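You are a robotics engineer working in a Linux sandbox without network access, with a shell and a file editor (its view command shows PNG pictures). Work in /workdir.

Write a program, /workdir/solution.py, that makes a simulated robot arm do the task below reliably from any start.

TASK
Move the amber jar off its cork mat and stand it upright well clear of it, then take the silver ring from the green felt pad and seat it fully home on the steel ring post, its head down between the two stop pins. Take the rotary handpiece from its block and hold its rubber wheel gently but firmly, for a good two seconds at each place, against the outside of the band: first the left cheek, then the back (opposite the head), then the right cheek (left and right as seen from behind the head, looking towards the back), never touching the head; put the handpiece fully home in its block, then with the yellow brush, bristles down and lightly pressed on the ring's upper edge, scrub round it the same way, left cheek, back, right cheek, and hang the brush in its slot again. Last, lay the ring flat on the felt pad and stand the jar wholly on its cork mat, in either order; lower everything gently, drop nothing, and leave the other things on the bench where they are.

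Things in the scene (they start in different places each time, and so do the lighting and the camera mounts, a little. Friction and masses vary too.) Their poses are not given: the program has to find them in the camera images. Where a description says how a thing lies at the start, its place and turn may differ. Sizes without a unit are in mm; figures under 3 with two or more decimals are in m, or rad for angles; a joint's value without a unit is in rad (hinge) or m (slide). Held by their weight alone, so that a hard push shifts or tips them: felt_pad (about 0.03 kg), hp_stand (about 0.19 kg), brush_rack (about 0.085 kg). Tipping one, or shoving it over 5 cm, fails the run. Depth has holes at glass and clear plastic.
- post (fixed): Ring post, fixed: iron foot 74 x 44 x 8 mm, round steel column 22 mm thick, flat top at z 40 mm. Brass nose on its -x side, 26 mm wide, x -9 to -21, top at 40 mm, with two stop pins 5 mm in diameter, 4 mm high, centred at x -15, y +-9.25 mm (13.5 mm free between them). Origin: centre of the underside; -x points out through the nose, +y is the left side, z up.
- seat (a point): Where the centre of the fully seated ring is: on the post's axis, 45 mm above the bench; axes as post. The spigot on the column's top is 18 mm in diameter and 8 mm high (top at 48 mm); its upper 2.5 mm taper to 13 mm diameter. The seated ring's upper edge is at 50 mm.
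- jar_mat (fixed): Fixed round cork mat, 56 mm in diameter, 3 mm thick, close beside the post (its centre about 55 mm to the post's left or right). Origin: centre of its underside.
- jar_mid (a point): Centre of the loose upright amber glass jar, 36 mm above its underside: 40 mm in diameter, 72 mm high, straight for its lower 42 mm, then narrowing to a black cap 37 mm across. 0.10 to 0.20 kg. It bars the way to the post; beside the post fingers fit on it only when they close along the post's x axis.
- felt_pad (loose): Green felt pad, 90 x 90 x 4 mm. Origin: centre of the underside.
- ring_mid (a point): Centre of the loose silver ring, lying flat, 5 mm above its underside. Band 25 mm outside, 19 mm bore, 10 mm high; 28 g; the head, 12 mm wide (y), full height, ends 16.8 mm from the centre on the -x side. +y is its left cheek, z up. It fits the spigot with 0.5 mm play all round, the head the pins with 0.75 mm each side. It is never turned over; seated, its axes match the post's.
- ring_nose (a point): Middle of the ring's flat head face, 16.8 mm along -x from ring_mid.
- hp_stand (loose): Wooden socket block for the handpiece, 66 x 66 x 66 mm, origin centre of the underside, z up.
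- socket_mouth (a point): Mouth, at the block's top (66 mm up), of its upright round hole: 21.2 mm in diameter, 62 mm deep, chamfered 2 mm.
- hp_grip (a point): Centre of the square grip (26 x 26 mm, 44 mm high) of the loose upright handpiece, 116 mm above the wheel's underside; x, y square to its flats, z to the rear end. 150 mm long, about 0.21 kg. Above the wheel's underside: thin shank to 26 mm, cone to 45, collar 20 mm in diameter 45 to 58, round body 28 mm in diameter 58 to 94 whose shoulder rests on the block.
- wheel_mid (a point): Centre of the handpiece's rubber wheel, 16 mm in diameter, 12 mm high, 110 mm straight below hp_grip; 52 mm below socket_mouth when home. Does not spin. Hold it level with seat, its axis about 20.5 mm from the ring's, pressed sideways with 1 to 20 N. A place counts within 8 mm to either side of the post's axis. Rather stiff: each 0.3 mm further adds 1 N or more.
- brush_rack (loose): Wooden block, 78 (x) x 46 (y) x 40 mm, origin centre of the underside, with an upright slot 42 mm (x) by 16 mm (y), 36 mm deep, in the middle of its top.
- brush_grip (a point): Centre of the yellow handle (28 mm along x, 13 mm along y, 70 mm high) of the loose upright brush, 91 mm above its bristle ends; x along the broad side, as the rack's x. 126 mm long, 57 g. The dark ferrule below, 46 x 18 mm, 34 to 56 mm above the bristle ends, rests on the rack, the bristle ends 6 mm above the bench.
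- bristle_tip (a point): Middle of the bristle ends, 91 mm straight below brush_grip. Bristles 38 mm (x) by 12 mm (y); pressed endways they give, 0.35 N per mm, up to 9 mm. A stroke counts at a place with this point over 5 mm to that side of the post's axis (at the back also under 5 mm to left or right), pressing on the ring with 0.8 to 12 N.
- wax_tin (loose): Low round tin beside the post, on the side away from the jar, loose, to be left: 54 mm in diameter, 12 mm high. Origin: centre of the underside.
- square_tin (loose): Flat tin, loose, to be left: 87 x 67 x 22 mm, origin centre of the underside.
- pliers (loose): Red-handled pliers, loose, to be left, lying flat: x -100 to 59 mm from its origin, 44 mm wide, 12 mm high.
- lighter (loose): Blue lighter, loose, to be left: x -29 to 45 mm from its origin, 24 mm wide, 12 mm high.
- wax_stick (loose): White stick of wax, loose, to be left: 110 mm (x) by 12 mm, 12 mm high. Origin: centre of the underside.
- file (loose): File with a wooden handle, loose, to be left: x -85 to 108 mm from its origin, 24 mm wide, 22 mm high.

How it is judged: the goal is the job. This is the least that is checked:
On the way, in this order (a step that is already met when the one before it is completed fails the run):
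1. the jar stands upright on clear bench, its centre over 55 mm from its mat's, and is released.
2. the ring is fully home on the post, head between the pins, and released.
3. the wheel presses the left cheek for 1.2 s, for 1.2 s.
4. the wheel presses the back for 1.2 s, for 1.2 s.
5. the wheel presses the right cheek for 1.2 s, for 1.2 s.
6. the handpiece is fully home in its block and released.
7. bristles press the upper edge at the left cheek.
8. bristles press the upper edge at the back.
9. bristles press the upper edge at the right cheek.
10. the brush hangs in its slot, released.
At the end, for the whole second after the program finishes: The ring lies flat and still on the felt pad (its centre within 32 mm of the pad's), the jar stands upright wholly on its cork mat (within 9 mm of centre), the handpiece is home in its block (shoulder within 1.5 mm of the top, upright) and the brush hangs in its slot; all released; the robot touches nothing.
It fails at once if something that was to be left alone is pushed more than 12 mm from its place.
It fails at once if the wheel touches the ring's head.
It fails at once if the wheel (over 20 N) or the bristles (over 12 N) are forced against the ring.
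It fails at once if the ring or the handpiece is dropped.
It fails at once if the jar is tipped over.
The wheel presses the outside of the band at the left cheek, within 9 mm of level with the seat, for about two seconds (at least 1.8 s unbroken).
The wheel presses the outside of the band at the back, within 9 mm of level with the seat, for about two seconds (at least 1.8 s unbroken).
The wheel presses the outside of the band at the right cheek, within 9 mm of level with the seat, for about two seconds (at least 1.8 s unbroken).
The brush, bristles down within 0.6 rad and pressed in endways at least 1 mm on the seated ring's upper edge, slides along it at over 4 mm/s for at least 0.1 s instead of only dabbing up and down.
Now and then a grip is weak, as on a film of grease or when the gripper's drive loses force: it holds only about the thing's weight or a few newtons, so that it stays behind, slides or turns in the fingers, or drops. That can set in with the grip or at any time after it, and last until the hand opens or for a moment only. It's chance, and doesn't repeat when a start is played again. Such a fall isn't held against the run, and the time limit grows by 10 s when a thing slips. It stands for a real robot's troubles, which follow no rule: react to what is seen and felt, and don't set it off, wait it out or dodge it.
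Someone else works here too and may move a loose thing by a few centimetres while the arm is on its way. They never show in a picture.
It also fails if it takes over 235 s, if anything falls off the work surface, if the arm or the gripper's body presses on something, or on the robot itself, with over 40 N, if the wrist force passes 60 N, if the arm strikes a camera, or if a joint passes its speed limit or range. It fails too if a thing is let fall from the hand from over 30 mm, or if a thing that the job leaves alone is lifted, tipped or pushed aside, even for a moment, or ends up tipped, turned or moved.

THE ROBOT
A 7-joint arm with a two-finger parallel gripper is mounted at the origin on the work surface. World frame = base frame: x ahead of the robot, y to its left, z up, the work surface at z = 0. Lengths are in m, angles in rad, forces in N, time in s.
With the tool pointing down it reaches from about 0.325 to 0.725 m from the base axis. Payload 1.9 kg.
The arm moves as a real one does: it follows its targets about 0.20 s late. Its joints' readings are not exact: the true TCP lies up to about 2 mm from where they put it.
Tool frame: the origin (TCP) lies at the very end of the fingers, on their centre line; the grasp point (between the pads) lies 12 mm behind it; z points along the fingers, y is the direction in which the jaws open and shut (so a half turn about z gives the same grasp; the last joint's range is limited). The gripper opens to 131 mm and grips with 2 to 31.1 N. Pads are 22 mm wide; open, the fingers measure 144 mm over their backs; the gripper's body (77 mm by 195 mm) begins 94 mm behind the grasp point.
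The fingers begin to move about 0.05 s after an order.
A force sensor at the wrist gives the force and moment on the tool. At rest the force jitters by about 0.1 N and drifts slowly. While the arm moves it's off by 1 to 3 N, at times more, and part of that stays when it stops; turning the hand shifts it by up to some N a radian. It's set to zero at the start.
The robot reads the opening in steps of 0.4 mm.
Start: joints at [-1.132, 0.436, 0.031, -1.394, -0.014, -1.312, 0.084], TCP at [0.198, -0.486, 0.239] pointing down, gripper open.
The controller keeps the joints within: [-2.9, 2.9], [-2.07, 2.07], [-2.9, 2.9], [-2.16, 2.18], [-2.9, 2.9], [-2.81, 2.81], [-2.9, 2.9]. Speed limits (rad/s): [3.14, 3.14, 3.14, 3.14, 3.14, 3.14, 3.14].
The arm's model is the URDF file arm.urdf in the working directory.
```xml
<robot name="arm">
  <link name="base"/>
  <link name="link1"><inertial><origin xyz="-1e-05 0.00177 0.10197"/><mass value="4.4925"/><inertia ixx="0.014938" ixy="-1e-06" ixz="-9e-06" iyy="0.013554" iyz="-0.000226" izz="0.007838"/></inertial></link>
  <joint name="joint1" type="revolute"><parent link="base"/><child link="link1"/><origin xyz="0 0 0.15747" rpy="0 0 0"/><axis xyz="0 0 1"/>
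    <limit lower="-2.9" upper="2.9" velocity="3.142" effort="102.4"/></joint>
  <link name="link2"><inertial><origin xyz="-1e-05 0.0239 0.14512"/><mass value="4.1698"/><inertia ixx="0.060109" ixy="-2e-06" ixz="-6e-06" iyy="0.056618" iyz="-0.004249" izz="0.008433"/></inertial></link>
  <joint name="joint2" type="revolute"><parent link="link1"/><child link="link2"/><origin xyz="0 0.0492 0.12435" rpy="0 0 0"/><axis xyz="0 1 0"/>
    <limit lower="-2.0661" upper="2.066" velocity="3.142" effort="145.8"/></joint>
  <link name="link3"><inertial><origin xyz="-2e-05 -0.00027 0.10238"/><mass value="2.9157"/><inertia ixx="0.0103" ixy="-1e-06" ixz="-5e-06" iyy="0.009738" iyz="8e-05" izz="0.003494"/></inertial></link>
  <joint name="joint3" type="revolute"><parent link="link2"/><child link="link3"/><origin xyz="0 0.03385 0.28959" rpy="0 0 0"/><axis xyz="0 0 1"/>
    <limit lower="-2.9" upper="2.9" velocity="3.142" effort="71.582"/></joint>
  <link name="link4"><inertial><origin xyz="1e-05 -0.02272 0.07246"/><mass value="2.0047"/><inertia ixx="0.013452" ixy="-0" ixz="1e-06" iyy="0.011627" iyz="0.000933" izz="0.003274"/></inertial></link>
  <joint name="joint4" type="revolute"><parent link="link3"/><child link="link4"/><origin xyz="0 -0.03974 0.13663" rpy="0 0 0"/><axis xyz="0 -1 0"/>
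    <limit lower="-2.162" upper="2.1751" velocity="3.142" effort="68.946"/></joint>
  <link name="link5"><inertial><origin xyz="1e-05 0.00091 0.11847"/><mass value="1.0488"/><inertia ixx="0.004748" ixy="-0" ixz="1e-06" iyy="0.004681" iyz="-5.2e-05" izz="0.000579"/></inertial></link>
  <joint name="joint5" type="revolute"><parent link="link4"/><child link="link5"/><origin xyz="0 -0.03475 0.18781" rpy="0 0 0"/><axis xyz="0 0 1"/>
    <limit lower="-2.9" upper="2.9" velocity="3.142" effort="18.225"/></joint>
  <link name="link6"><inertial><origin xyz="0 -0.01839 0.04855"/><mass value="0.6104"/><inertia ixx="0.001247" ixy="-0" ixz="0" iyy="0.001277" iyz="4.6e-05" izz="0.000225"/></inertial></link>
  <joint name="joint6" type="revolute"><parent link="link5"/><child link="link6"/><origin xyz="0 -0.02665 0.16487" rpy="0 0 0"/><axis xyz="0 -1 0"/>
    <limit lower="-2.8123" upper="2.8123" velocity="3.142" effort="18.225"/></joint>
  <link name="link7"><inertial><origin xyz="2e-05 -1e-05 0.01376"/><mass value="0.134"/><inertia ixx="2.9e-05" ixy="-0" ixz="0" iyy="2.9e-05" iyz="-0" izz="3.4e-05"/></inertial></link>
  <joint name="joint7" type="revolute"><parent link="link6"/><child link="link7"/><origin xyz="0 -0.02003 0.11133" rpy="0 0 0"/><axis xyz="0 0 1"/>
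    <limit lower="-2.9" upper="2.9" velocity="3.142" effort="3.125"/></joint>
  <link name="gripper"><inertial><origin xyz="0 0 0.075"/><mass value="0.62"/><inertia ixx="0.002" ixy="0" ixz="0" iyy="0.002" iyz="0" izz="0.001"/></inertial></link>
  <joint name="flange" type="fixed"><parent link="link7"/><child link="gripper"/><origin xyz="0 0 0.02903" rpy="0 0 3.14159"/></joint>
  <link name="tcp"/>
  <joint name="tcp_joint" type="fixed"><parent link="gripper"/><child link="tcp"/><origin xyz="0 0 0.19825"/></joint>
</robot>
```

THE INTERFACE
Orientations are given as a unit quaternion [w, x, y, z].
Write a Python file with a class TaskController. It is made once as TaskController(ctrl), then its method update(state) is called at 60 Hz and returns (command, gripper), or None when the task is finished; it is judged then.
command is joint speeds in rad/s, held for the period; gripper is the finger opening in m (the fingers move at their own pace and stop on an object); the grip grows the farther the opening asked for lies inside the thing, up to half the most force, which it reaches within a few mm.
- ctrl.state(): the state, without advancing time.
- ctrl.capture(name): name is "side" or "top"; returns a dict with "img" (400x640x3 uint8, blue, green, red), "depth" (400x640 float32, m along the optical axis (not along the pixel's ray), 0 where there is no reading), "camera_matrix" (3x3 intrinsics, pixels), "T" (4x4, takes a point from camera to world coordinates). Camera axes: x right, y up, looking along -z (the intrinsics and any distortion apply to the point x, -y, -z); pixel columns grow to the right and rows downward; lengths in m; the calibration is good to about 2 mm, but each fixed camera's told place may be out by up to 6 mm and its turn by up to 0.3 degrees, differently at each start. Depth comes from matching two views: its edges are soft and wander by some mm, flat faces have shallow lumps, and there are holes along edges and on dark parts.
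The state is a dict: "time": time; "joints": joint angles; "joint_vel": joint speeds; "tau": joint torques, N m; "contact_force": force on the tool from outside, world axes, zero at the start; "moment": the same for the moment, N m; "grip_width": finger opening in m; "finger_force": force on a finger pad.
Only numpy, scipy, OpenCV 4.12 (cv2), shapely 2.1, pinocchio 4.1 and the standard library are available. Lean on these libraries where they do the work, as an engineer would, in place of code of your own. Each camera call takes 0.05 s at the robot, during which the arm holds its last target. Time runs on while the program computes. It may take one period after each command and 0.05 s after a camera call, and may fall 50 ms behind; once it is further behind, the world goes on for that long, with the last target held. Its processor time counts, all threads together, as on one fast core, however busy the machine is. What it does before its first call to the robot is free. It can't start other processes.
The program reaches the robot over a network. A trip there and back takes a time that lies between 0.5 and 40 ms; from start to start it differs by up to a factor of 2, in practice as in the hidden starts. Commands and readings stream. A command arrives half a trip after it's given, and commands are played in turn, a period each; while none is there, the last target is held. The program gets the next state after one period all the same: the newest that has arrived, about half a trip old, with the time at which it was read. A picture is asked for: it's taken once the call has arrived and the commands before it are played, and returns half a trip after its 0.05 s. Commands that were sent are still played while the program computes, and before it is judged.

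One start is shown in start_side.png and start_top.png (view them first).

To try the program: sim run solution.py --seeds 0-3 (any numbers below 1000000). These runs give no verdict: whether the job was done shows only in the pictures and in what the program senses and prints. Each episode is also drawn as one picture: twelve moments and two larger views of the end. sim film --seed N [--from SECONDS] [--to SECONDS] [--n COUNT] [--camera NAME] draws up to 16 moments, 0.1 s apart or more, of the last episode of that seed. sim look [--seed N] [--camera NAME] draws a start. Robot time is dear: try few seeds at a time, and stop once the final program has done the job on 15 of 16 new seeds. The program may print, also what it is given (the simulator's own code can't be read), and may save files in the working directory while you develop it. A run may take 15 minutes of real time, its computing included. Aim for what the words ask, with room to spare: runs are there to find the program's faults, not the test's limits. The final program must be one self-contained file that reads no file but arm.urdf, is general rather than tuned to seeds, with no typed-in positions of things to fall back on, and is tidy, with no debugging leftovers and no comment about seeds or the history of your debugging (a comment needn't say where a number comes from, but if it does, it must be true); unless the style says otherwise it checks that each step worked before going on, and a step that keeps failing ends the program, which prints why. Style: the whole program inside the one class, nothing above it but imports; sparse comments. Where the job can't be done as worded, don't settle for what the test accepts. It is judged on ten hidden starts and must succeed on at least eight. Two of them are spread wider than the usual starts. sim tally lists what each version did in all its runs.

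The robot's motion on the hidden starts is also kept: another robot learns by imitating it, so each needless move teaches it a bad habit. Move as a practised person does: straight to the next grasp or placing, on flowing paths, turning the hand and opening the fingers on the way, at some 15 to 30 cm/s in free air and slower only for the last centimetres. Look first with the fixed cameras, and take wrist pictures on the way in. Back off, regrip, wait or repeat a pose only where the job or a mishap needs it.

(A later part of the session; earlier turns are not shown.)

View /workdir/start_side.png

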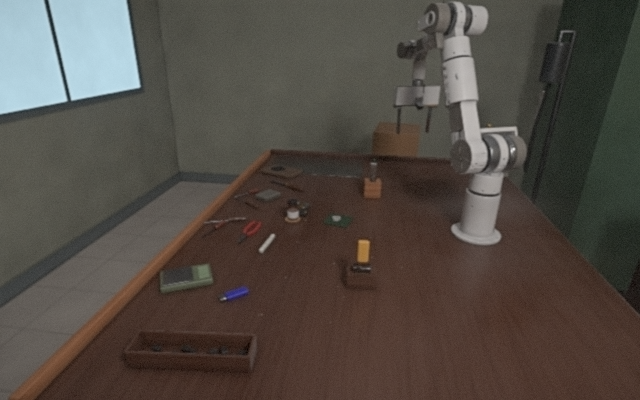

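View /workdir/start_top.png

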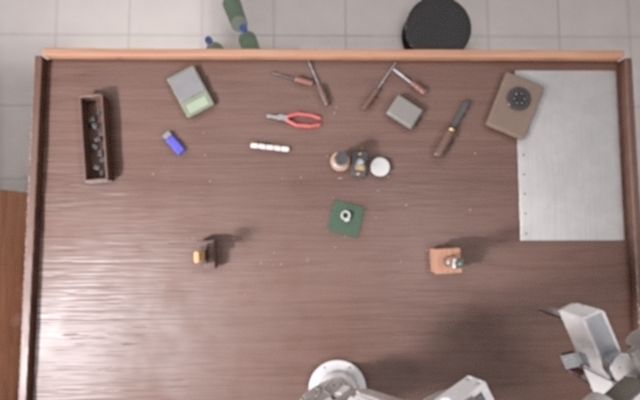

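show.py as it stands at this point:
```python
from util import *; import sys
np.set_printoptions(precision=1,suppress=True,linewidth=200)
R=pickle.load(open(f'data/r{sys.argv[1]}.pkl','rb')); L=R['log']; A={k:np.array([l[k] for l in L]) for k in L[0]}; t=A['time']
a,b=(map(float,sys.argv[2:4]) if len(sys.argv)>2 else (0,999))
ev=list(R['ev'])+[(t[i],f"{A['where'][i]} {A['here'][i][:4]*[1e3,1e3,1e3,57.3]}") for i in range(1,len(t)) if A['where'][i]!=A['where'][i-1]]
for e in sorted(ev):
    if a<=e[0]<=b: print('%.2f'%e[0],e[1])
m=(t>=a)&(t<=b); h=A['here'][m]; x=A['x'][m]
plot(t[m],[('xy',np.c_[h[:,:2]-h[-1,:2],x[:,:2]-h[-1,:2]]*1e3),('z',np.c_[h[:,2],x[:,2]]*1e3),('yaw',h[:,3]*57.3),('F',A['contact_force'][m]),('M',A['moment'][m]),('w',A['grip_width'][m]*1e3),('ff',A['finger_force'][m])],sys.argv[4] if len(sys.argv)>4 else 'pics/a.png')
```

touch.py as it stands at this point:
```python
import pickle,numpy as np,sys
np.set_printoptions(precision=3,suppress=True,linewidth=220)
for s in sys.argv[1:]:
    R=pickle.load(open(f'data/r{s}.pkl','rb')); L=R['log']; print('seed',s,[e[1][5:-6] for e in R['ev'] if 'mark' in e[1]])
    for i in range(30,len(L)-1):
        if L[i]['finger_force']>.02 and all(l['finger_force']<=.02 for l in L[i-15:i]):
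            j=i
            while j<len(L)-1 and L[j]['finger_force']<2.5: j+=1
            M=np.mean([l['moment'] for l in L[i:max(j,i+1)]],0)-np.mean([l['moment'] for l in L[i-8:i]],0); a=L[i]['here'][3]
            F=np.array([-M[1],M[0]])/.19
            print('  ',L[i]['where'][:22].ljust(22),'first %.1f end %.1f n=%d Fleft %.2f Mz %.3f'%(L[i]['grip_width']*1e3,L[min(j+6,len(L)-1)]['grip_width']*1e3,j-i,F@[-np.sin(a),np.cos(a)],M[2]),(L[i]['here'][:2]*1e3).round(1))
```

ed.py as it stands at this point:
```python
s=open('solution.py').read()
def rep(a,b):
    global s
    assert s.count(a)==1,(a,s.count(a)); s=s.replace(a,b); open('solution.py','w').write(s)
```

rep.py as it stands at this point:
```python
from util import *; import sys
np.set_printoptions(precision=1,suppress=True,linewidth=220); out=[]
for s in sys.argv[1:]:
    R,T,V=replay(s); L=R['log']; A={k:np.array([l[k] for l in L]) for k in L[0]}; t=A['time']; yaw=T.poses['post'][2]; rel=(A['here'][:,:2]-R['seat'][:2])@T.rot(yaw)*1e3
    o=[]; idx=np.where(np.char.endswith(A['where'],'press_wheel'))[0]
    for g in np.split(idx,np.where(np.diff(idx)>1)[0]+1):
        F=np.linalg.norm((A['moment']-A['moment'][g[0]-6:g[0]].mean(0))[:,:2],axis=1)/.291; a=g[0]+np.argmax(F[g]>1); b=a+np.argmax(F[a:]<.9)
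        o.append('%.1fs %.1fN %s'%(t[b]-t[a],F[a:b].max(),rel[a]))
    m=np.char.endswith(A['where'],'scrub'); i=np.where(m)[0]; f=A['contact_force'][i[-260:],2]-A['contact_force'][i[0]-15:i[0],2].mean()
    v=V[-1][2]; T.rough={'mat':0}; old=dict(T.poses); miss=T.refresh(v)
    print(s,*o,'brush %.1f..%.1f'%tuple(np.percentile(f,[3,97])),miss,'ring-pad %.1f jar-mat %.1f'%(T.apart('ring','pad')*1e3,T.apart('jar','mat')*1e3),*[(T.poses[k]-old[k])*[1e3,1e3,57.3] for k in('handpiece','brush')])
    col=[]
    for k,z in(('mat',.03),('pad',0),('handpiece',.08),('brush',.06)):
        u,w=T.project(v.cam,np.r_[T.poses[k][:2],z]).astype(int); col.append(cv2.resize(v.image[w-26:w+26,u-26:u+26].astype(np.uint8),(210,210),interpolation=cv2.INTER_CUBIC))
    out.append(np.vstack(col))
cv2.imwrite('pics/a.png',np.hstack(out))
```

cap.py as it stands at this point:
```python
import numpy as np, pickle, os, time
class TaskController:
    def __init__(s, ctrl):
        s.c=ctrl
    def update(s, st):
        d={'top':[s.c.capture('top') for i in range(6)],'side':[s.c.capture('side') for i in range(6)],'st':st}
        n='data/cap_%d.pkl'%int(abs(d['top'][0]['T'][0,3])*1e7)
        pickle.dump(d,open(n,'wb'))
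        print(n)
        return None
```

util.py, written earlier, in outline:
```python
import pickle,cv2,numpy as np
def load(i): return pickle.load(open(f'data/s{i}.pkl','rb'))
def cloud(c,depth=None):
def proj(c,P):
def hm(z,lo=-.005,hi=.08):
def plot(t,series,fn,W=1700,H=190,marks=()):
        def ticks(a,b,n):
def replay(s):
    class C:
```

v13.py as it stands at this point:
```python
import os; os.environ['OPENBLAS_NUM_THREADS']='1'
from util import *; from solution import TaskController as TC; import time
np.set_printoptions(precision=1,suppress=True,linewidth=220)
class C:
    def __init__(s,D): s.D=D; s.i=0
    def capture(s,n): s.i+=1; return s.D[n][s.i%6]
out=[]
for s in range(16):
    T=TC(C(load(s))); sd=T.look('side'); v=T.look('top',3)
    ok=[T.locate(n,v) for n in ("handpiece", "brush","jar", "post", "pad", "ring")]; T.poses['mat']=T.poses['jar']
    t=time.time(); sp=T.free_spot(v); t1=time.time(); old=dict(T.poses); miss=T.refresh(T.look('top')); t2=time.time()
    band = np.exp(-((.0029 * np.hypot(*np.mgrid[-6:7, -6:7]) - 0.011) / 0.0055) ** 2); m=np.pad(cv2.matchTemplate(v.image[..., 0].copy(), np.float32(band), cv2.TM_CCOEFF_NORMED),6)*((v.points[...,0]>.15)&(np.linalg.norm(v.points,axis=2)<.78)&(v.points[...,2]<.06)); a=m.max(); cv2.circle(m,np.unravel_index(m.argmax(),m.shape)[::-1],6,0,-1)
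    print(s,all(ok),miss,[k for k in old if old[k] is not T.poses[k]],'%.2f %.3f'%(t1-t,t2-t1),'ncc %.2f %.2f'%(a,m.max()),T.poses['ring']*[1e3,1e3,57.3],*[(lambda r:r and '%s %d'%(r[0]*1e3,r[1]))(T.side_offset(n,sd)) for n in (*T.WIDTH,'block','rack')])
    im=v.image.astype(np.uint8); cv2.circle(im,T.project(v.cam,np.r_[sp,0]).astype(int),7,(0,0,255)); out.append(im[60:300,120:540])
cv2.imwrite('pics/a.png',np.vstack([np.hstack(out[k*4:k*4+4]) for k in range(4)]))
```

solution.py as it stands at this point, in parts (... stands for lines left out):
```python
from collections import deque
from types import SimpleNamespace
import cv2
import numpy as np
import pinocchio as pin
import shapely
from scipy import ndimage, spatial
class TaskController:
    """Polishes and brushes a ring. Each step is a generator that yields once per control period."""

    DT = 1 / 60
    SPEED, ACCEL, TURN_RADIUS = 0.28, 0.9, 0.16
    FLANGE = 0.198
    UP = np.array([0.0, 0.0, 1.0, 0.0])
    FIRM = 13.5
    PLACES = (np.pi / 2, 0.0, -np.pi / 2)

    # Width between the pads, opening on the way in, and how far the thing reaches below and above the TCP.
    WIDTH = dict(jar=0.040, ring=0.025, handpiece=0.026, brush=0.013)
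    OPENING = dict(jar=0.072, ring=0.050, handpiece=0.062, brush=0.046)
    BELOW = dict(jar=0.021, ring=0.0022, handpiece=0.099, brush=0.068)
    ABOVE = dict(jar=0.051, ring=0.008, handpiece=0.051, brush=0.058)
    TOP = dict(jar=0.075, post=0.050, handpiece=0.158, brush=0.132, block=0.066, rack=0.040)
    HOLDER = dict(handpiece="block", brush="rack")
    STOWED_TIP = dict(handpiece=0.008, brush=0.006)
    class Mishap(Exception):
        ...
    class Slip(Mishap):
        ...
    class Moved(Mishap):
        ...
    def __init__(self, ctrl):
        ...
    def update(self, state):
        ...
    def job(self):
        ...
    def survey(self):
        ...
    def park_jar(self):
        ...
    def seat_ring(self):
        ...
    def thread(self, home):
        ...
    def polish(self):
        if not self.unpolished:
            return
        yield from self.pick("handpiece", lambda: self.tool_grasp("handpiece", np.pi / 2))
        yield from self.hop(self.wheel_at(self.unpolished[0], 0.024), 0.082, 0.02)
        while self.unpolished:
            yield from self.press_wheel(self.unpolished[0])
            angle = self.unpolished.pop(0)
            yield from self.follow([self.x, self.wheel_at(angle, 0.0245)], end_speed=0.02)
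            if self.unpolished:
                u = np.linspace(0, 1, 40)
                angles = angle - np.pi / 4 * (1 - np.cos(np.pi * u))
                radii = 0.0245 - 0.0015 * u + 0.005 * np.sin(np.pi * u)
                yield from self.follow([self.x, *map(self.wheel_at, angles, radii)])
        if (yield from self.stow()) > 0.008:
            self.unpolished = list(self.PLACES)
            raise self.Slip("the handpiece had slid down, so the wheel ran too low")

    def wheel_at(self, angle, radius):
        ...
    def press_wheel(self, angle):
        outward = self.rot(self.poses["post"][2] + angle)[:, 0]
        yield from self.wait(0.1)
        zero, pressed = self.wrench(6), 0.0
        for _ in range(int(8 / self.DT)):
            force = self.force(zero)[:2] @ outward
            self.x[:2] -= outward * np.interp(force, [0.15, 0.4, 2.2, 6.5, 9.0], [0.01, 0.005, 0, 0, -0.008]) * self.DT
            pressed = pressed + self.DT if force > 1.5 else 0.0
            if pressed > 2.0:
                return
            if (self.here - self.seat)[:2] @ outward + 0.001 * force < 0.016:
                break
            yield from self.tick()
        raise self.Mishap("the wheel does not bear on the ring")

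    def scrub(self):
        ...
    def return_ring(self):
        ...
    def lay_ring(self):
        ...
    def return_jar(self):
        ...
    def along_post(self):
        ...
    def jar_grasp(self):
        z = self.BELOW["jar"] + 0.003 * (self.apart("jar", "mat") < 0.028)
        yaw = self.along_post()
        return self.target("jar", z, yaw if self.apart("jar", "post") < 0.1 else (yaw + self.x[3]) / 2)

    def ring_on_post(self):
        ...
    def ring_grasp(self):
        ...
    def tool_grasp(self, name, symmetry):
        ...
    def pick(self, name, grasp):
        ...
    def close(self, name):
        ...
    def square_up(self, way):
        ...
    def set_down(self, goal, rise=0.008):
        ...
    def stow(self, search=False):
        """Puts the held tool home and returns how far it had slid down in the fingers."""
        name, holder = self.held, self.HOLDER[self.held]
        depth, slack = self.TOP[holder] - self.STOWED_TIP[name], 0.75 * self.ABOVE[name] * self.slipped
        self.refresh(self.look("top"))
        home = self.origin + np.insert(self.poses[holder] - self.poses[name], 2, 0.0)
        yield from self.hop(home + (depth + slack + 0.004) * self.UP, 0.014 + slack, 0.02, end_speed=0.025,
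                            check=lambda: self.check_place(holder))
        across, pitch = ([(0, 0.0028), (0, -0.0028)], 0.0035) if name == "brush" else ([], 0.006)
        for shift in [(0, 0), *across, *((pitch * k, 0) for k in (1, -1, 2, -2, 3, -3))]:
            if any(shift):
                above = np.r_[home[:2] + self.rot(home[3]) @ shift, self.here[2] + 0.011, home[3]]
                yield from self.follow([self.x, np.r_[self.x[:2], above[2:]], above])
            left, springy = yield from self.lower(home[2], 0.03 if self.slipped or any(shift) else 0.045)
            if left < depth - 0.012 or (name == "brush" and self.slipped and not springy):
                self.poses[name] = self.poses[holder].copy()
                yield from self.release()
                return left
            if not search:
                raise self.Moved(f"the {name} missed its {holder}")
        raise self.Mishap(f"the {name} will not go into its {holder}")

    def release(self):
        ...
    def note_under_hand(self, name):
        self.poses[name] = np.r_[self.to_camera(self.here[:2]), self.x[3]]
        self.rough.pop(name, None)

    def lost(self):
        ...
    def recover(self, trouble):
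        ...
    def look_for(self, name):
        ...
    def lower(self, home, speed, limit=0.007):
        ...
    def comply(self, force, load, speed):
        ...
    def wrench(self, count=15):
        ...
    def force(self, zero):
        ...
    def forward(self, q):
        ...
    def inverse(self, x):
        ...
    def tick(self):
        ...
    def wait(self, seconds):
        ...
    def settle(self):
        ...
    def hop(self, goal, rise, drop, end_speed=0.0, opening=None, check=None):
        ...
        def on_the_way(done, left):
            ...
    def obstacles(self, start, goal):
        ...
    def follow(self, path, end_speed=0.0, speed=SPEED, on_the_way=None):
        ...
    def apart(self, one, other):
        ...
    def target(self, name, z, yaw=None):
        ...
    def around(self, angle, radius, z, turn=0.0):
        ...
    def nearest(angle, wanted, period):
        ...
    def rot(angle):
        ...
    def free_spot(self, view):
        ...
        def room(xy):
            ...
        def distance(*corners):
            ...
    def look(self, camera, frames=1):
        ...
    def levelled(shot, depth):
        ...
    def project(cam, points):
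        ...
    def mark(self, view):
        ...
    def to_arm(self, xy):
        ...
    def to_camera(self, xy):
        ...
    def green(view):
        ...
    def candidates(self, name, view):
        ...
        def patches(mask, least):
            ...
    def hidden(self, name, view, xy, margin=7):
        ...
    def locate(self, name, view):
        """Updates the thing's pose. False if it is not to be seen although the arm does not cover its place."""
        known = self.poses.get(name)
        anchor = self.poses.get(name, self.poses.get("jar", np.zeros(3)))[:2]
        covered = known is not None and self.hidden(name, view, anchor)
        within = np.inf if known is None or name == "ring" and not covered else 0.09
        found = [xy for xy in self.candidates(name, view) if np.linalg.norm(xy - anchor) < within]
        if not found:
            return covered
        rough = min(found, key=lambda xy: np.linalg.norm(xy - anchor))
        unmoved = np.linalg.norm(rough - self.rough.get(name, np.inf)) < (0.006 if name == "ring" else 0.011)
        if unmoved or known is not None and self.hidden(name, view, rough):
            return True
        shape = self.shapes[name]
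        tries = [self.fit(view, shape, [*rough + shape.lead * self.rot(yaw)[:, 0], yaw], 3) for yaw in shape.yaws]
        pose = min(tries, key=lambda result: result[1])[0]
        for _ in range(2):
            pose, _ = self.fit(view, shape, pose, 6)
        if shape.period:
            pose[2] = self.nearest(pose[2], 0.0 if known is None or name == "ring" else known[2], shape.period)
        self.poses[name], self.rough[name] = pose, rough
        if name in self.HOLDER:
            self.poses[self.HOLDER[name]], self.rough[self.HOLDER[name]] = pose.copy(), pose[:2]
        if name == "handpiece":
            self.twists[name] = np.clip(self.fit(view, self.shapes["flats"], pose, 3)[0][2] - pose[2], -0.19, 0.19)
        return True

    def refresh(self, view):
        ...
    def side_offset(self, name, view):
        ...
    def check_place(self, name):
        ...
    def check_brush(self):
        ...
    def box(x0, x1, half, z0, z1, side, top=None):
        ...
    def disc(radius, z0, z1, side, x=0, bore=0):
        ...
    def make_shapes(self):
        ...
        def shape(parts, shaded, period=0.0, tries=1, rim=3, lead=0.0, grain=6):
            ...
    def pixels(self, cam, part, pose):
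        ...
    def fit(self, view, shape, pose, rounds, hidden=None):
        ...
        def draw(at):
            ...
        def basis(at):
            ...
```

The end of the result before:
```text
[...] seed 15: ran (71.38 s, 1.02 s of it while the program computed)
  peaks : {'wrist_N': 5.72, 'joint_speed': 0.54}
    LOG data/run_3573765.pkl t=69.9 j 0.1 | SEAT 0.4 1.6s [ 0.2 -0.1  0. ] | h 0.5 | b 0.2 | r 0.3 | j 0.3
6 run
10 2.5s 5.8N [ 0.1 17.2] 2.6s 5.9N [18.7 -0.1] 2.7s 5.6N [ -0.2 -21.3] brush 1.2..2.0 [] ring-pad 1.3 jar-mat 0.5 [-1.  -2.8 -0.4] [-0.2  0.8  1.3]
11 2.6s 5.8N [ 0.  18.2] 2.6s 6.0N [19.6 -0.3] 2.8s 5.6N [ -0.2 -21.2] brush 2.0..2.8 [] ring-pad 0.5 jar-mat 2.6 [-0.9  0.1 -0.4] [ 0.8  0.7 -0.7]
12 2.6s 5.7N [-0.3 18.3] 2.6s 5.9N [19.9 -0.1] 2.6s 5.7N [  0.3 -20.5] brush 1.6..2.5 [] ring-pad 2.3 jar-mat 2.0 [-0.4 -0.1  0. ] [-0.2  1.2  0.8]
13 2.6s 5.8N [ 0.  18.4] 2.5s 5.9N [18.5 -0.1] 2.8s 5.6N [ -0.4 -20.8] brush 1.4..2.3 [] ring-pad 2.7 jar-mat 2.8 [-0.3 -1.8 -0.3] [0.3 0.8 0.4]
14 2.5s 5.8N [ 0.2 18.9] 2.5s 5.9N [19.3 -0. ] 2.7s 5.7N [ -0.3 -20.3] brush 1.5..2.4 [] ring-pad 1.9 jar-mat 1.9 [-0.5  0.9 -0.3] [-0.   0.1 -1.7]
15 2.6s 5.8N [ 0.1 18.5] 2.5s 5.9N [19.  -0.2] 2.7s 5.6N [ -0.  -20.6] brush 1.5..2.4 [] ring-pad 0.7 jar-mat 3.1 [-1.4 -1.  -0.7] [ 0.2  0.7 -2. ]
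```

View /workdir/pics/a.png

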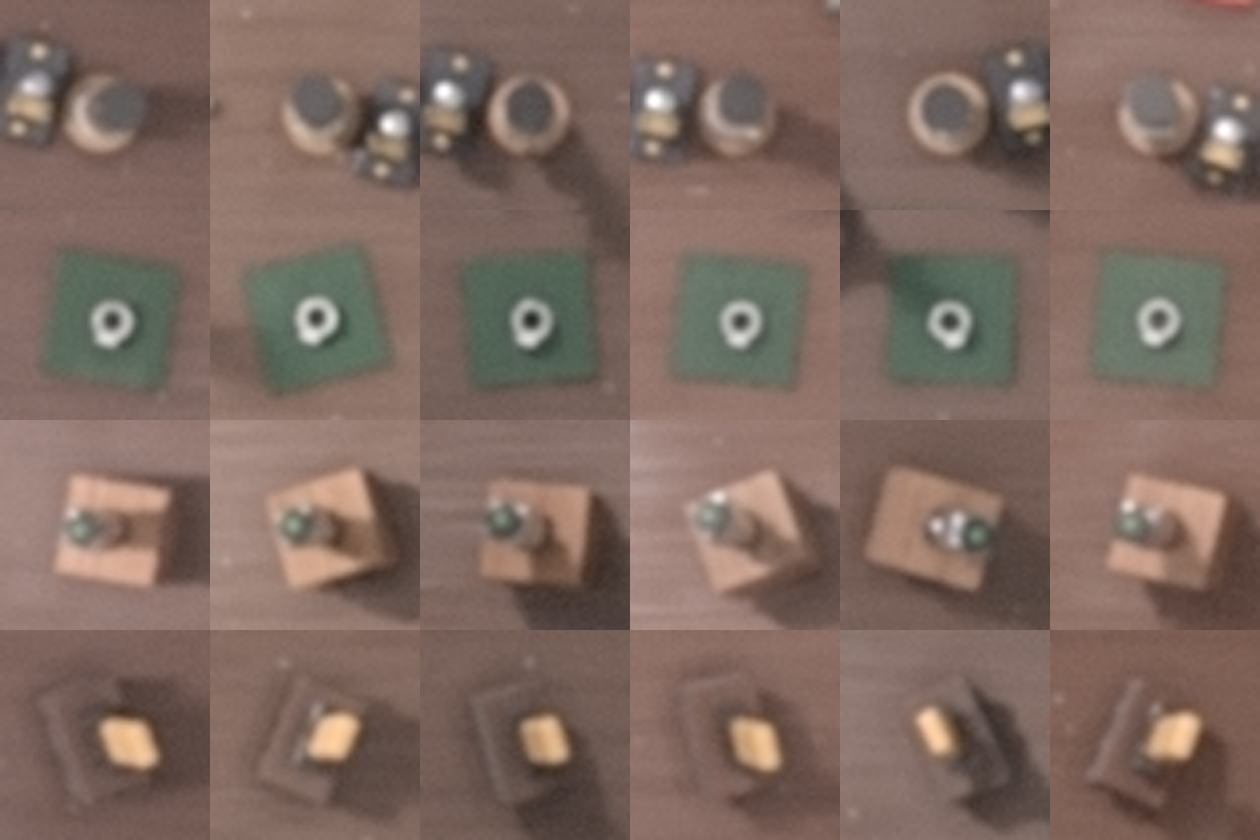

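```bash
cd /workdir; python3 show.py 13 41.5 52; python3 touch.py 10 11 12 13 14 15 | grep jar
```

View /workdir/pics/a.png

```text
41.73 job/scrub/pick/wait [ 358.4 -242.1   78.4   13.1]
41.88 job/scrub/pick/close [ 358.3 -242.1   75.3   13.1]
41.88 mark 5 [ 3.585e+02 -2.359e+02 -2.000e-01 -6.100e+00] 0.04s
42.26 job/scrub/hop/follow [ 358.3 -242.1   74.2   13.1]
43.06 job/recover/settle [ 377.8 -224.6  149.7   11.3]
43.42 job/recover/stow/hop/follow [ 412.6 -191.7  158.6    9.1]
45.05 job/recover/stow/lower/lower [ 358.4 -241.8  163.    13.1]
48.47 job/recover/stow/release [ 358.3 -242.1   74.1   13.1]
48.60 job/recover/wait [ 358.1 -242.    73.5   13.1]
48.70 job/scrub/pick/follow [ 358.3 -242.    73.6   13.1]
48.73 job/scrub/pick/wait [ 358.  -241.9   73.5   13.1]
48.88 job/scrub/pick/close [ 357.9 -241.8   73.5   13.1]
48.88 mark 6 [ 3.582e+02 -2.357e+02 -2.000e-01 -6.200e+00] 0.03s
49.27 job/scrub/hop/follow [ 357.9 -241.9   73.8   13.1]
51.88 job/scrub [652.5  27.2 137.4  -8.6]
   job/park_jar/pick/clos first 41.5 end 39.4 n=3 Fleft 0.76 Mz -0.004 [ 532.2 -195.5]
   job/return_jar/pick/cl first 41.5 end 39.4 n=3 Fleft 0.62 Mz -0.001 [ 567.9 -287.3]
   job/park_jar/pick/clos first 39.4 end 39.4 n=0 Fleft 0.03 Mz -0.001 [625.6 116.3]
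   job/return_jar/pick/cl first 45.1 end 39.4 n=7 Fleft 0.32 Mz 0.001 [581.4 203.2]
   job/park_jar/pick/clos first 44.0 end 39.4 n=6 Fleft 0.55 Mz -0.003 [573.8  54.1]
   job/return_jar/pick/cl first 41.9 end 39.4 n=3 Fleft -0.26 Mz -0.001 [452.7 169.5]
   job/park_jar/pick/clos first 44.0 end 39.4 n=5 Fleft 0.51 Mz -0.006 [644. -43.]
   job/return_jar/pick/cl first 42.2 end 39.4 n=3 Fleft 0.31 Mz 0.004 [522.3 -15.6]
   job/return_jar/pick/cl first 41.9 end 39.4 n=3 Fleft 0.36 Mz -0.006 [522.3 -16.1]
   job/park_jar/pick/clos first 48.2 end 39.8 n=9 Fleft 0.64 Mz 0.003 [548.1  63.8]
   job/return_jar/pick/cl first 40.8 end 39.8 n=2 Fleft -0.27 Mz -0.005 [417.1 -34.6]
   job/park_jar/pick/clos first 41.2 end 39.4 n=2 Fleft -0.82 Mz 0.005 [621.3  88.9]
   job/return_jar/pick/cl first 43.6 end 39.4 n=5 Fleft 0.54 Mz 0.003 [501.1 121.9]
```

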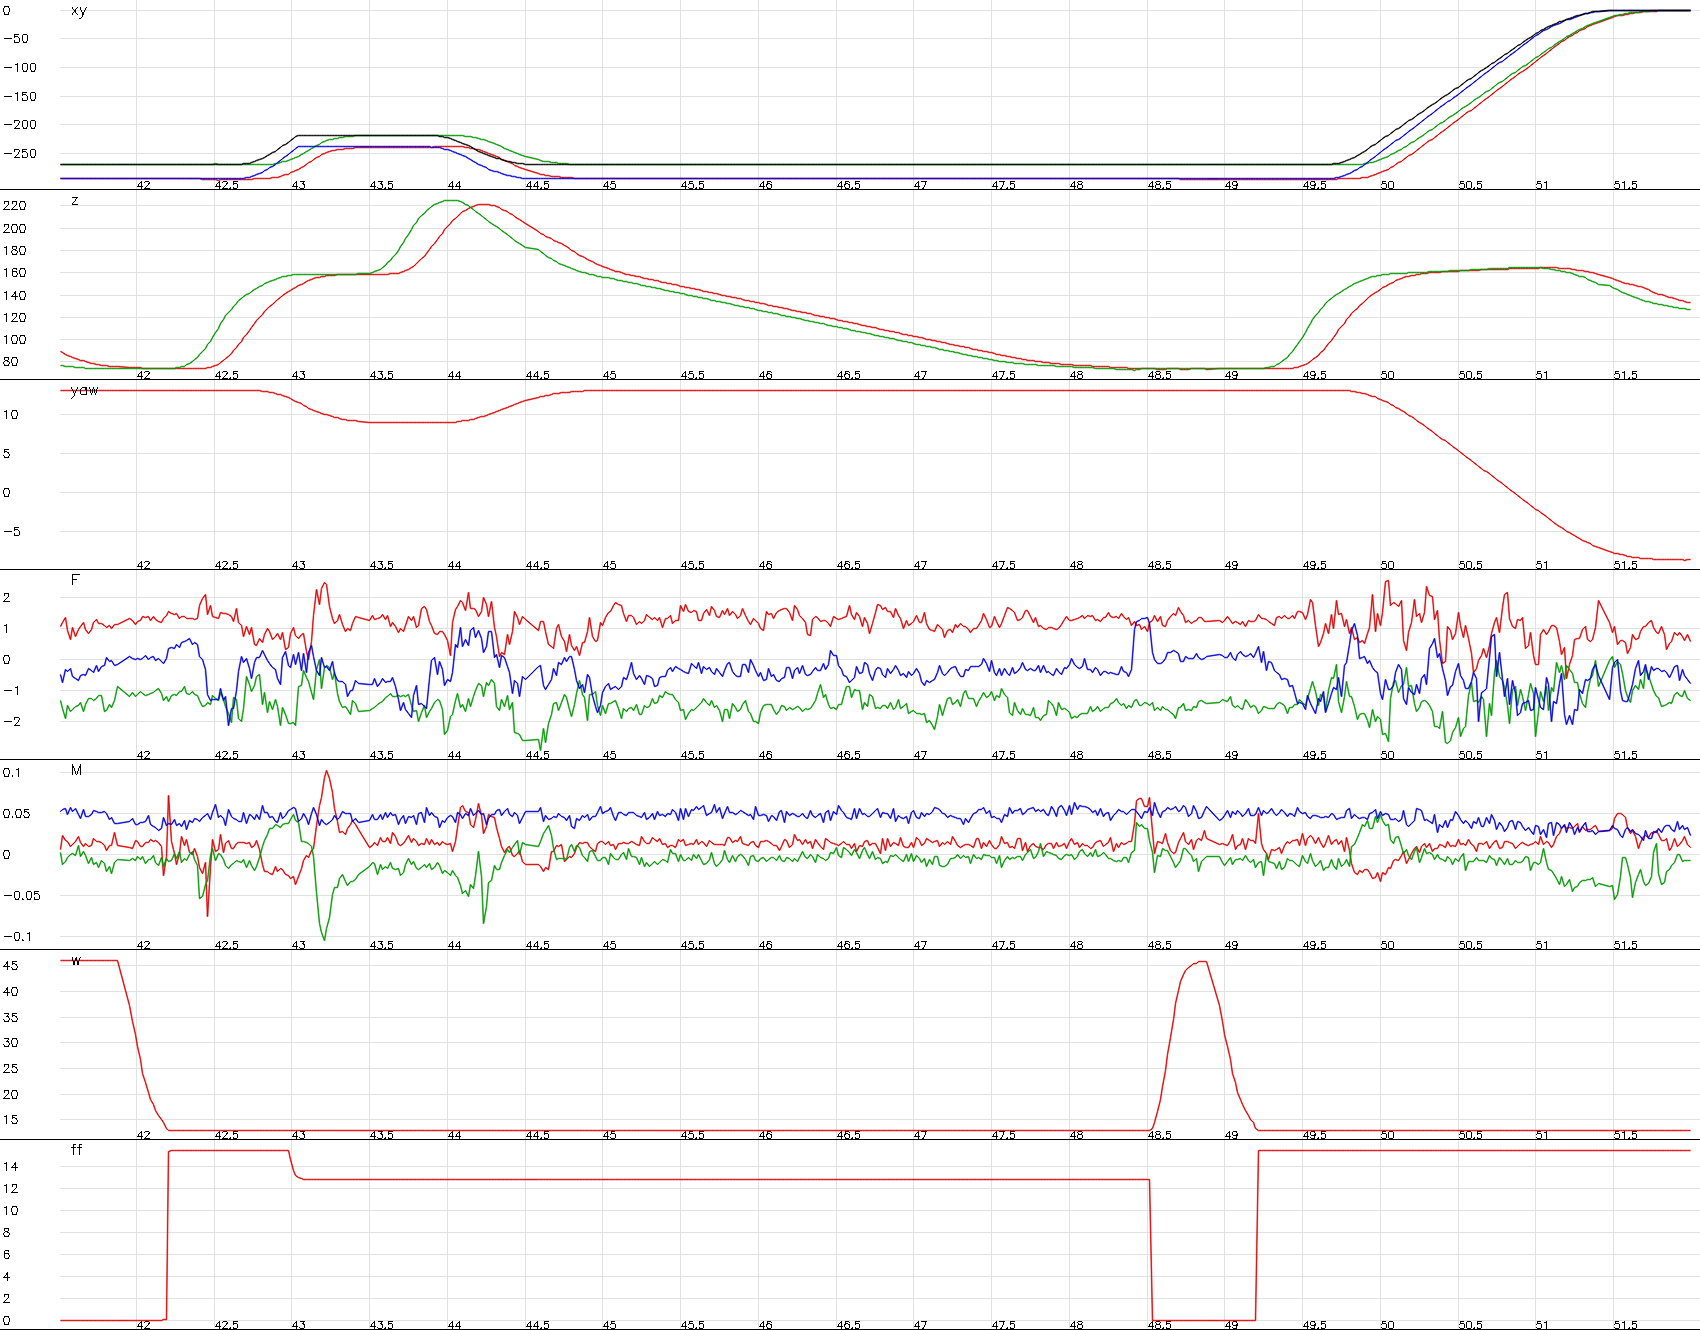

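```bash
cd /workdir; python3 - <<'E'
from ed import rep
rep("FIRM = 13.5","FIRM = 14.5")
rep("0.001 * force < 0.016","0.001 * force < 0.015")
rep("0.0245 - 0.0015 * u + ","0.0245 + ")
rep('''        yield from self.hop(home + (depth + slack + 0.004) * self.UP, 0.014 + slack, 0.02''','''        rise = max(self.TOP["post"] + self.hang + slack + 0.008 - self.x[2], 0.005)
        yield from self.hop(home + (depth + slack + 0.004) * self.UP, rise, 0.02''')
rep('''        yaw = self.along_post()
        return self.target("jar", z, yaw if self.apart("jar", "post") < 0.1 else (yaw + self.x[3]) / 2)
''','''        # Gripped square to the way it was set down, the jar ends up centred both ways.
        square = self.nearest(self.poses["jar"][2] + np.pi / 2, self.x[3], np.pi)
        return self.target("jar", z, self.along_post() if self.apart("jar", "post") < 0.09 else square)
''')
rep('''        self.rough.pop(name, None)
''','''        self.rough[name] = self.poses[name][:2] if name == "jar" else np.inf
''')
rep('''(0.006 if name == "ring" else 0.011)''','''(0.006 if name == "ring" else 0.012)''')
E
sed -i 's/range(6)/range(4)/; s/for i in range(6)\],.st/for i in range(1)],"st/; s/"st.:st/"st":st/' cap.py; cat cap.py | sed -n 6p
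sim run cap.py --seeds 100-129 | grep -E 'seed|data' | paste - - | awk '{sub(":","",$2); print "mv "$NF" data/s"$2".pkl"}' | sh
cat > v18.py <<'E'
import os; os.environ['OPENBLAS_NUM_THREADS']='1'
from util import *; from solution import TaskController as TC
np.set_printoptions(precision=0,suppress=True,linewidth=220)
class C:
    def __init__(s,D): s.D=D; s.i=0
    def capture(s,n): s.i+=1; return s.D[n][s.i%len(s.D[n])]
out=[]; N=("handpiece", "brush","jar", "post", "pad", "ring")
for s in range(100,130):
    T=TC(C(load(s))); v=T.look('top',3)
    ok=[T.locate(n,v) for n in N]; T.poses['mat']=T.poses['jar']; sp=T.free_spot(v); old=dict(T.poses); miss=T.refresh(T.look('top'))
    print(s,all(ok),miss,[k for k in old if old[k] is not T.poses[k]],*[T.poses[k]*[1e3,1e3,57.3] for k in ('handpiece','brush','post','ring')],(T.poses['jar']-T.poses['post'])[:2]@T.rot(T.poses['post'][2])*1e3,round(min(T.apart(a,b) for a in('ring','pad','jar','post') for b in N[:2])*1e3))
    im=cv2.resize(v.image.astype(np.uint8),None,fx=2,fy=2); P=lambda p:(T.project(v.cam,np.array(p))*2+.5).round().astype(int)
    cv2.circle(im,P([*sp,0]),14,(0,0,255),2)
    for k in ('handpiece','brush','post','pad'): cv2.polylines(im,[(T.pixels(v.cam,T.shapes[k].parts[0],T.poses[k])[4:]*2+.5).round().astype(np.int32)],True,(255,255,0),1)
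    p=T.poses['ring']; cv2.line(im,P([*(p[:2]-.02*T.rot(p[2])[:,0]),.014]),P([*(p[:2]-.05*T.rot(p[2])[:,0]),.014]),(0,255,255),2)
    out.append(cv2.resize(im[220:620,300:1000],None,fx=.55,fy=.55,interpolation=cv2.INTER_AREA))
cv2.imwrite('pics/a.png',np.vstack([np.hstack(out[k*5:k*5+5]) for k in range(6)]))
E
python3 v18.py
```

View /workdir/pics/a.png

```text
        d={'top':[s.c.capture('top') for i in range(4)],'side':[s.c.capture('side') for i in range(1)],"st":st}
100 True [] [] [ 427. -351.   -5.] [547. 274. -11.] [636.  72. -19.] [427. 140.  46.] [11. 57.] 180
101 True [] [] [483. 327.  22.] [ 480. -183.   26.] [561.  -4.   4.] [447.  18.  32.] [  5. -60.] 149
102 True [] [] [ 556. -212.    1.] [527. 244.  28.] [646.  21.  -8.] [483.  43.  35.] [ 10. -60.] 195
103 True [] [] [ 544. -273.  -22.] [532. 292. -17.] [ 581.  -35. -167.] [418. 116. -36.] [-19. -51.] 210
104 True [] [] [497. 376.  10.] [ 510. -296.   -5.] [557. -33. -16.] [430.  84.  47.] [ 0. 52.] 267
105 True [] [] [ 582. -207.   -6.] [409. 264.   9.] [675.   5.   0.] [470. -89.  -8.] [  2. -62.] 160
106 True [] [] [ 442. -260.   17.] [444. 193. -18.] [ 554. -131.   -1.] [434. -95. -50.] [ 4. 51.] 166
107 True [] [] [582. 313.  -9.] [ 369. -360.  -21.] [654. -58.   9.] [ 533. -133.   15.] [ -4. -57.] 275
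108 True [] [] [597. 268.   2.] [ 436. -256.   -7.] [648.  -5.  -6.] [507. -17. -26.] [ -2. -58.] 249
109 True [] [] [476. 224.   8.] [ 534. -212.   -0.] [575.  43.  -6.] [449. -90.  35.] [ 1. 54.] 144
110 True [] [] [ 457. -201.   10.] [388. 295. -25.] [512. -54.   0.] [415. 124.  -3.] [-2. 54.] 157
111 True [] [] [492. 328. -13.] [ 481. -280.   15.] [548.  83.   6.] [416. 136.  46.] [ 3. 52.] 201
112 True [] [] [354. 279.  -1.] [ 406. -326.   -7.] [574.  43. -19.] [422.  77. -39.] [-0. 56.] 207
113 True [] [] [ 559. -203.   -0.] [509. 361.  20.] [580. -53.   4.] [442. -36. -20.] [ -5. -61.] 91
114 True [] [] [389. 382. -20.] [ 511. -330.   11.] [ 552. -122.    9.] [467. 145. -26.] [ 0. 52.] 212
115 True [] [] [ 537. -236.  -22.] [394. 296. -19.] [589. -52.  13.] [458.  54.  28.] [ -5. -61.] 137
116 True [] [] [385. 353.  -1.] [ 450. -239.   15.] [605.  70.  17.] [503. -74. -28.] [ -0. -63.] 174
117 True [] [] [448. 193. -20.] [ 480. -249.   14.] [643. -79.  -5.] [441.   1. -28.] [ -1. -59.] 191
118 True [] [] [554. 365. -15.] [ 514. -298.   -3.] [602.  42. 172.] [434.  59.  26.] [-10.  61.] 293
119 True [] [] [ 527. -224.   22.] [511. 264.  10.] [605.  12. -15.] [468. -79.  48.] [ 6. 54.] 151
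120 True [] [] [521. 267.  12.] [ 467. -240.   11.] [641. -76.   6.] [ 507. -138.   25.] [-0. 52.] 109
121 True [] [] [410. 258. -20.] [ 394. -296.   -1.] [485. -62.   2.] [424. 135.   7.] [ -2. -61.] 124
122 True [] [] [ 522. -327.  -22.] [520. 280.  -6.] [596. -91. -12.] [468. -91. -19.] [ 5. 54.] 242
123 True [] [] [321. 335.  19.] [ 394. -253.  -16.] [605. -63. -13.] [507.  34. -36.] [  4. -58.] 242
124 True [] [] [ 538. -275.    6.] [503. 221.  17.] [595.  47.  11.] [ 419. -151.   -6.] [ 3. 55.] 146
125 True [] [] [ 502. -368.   16.] [396. 241.  13.] [552. -15. 147.] [428.  90. -15.] [-24.  59.] 144
126 True [] [] [512. 227.  12.] [ 406. -222.  -26.] [569.   8.  19.] [439. -55. -26.] [-4. 50.] 159
127 True [] [] [ 485. -280.    2.] [543. 355.   2.] [ 599. -112.   15.] [504.  29.  29.] [-5. 53.] 203
128 True [] [] [ 418. -164.   -6.] [470. 300. -25.] [628. -20.  -4.] [470. -34.  -7.] [-2. 52.] 133
129 True [] [] [ 459. -271.   -0.] [528. 331. -14.] [596.  46.  16.] [466.  22.  26.] [  6. -60.] 283
```

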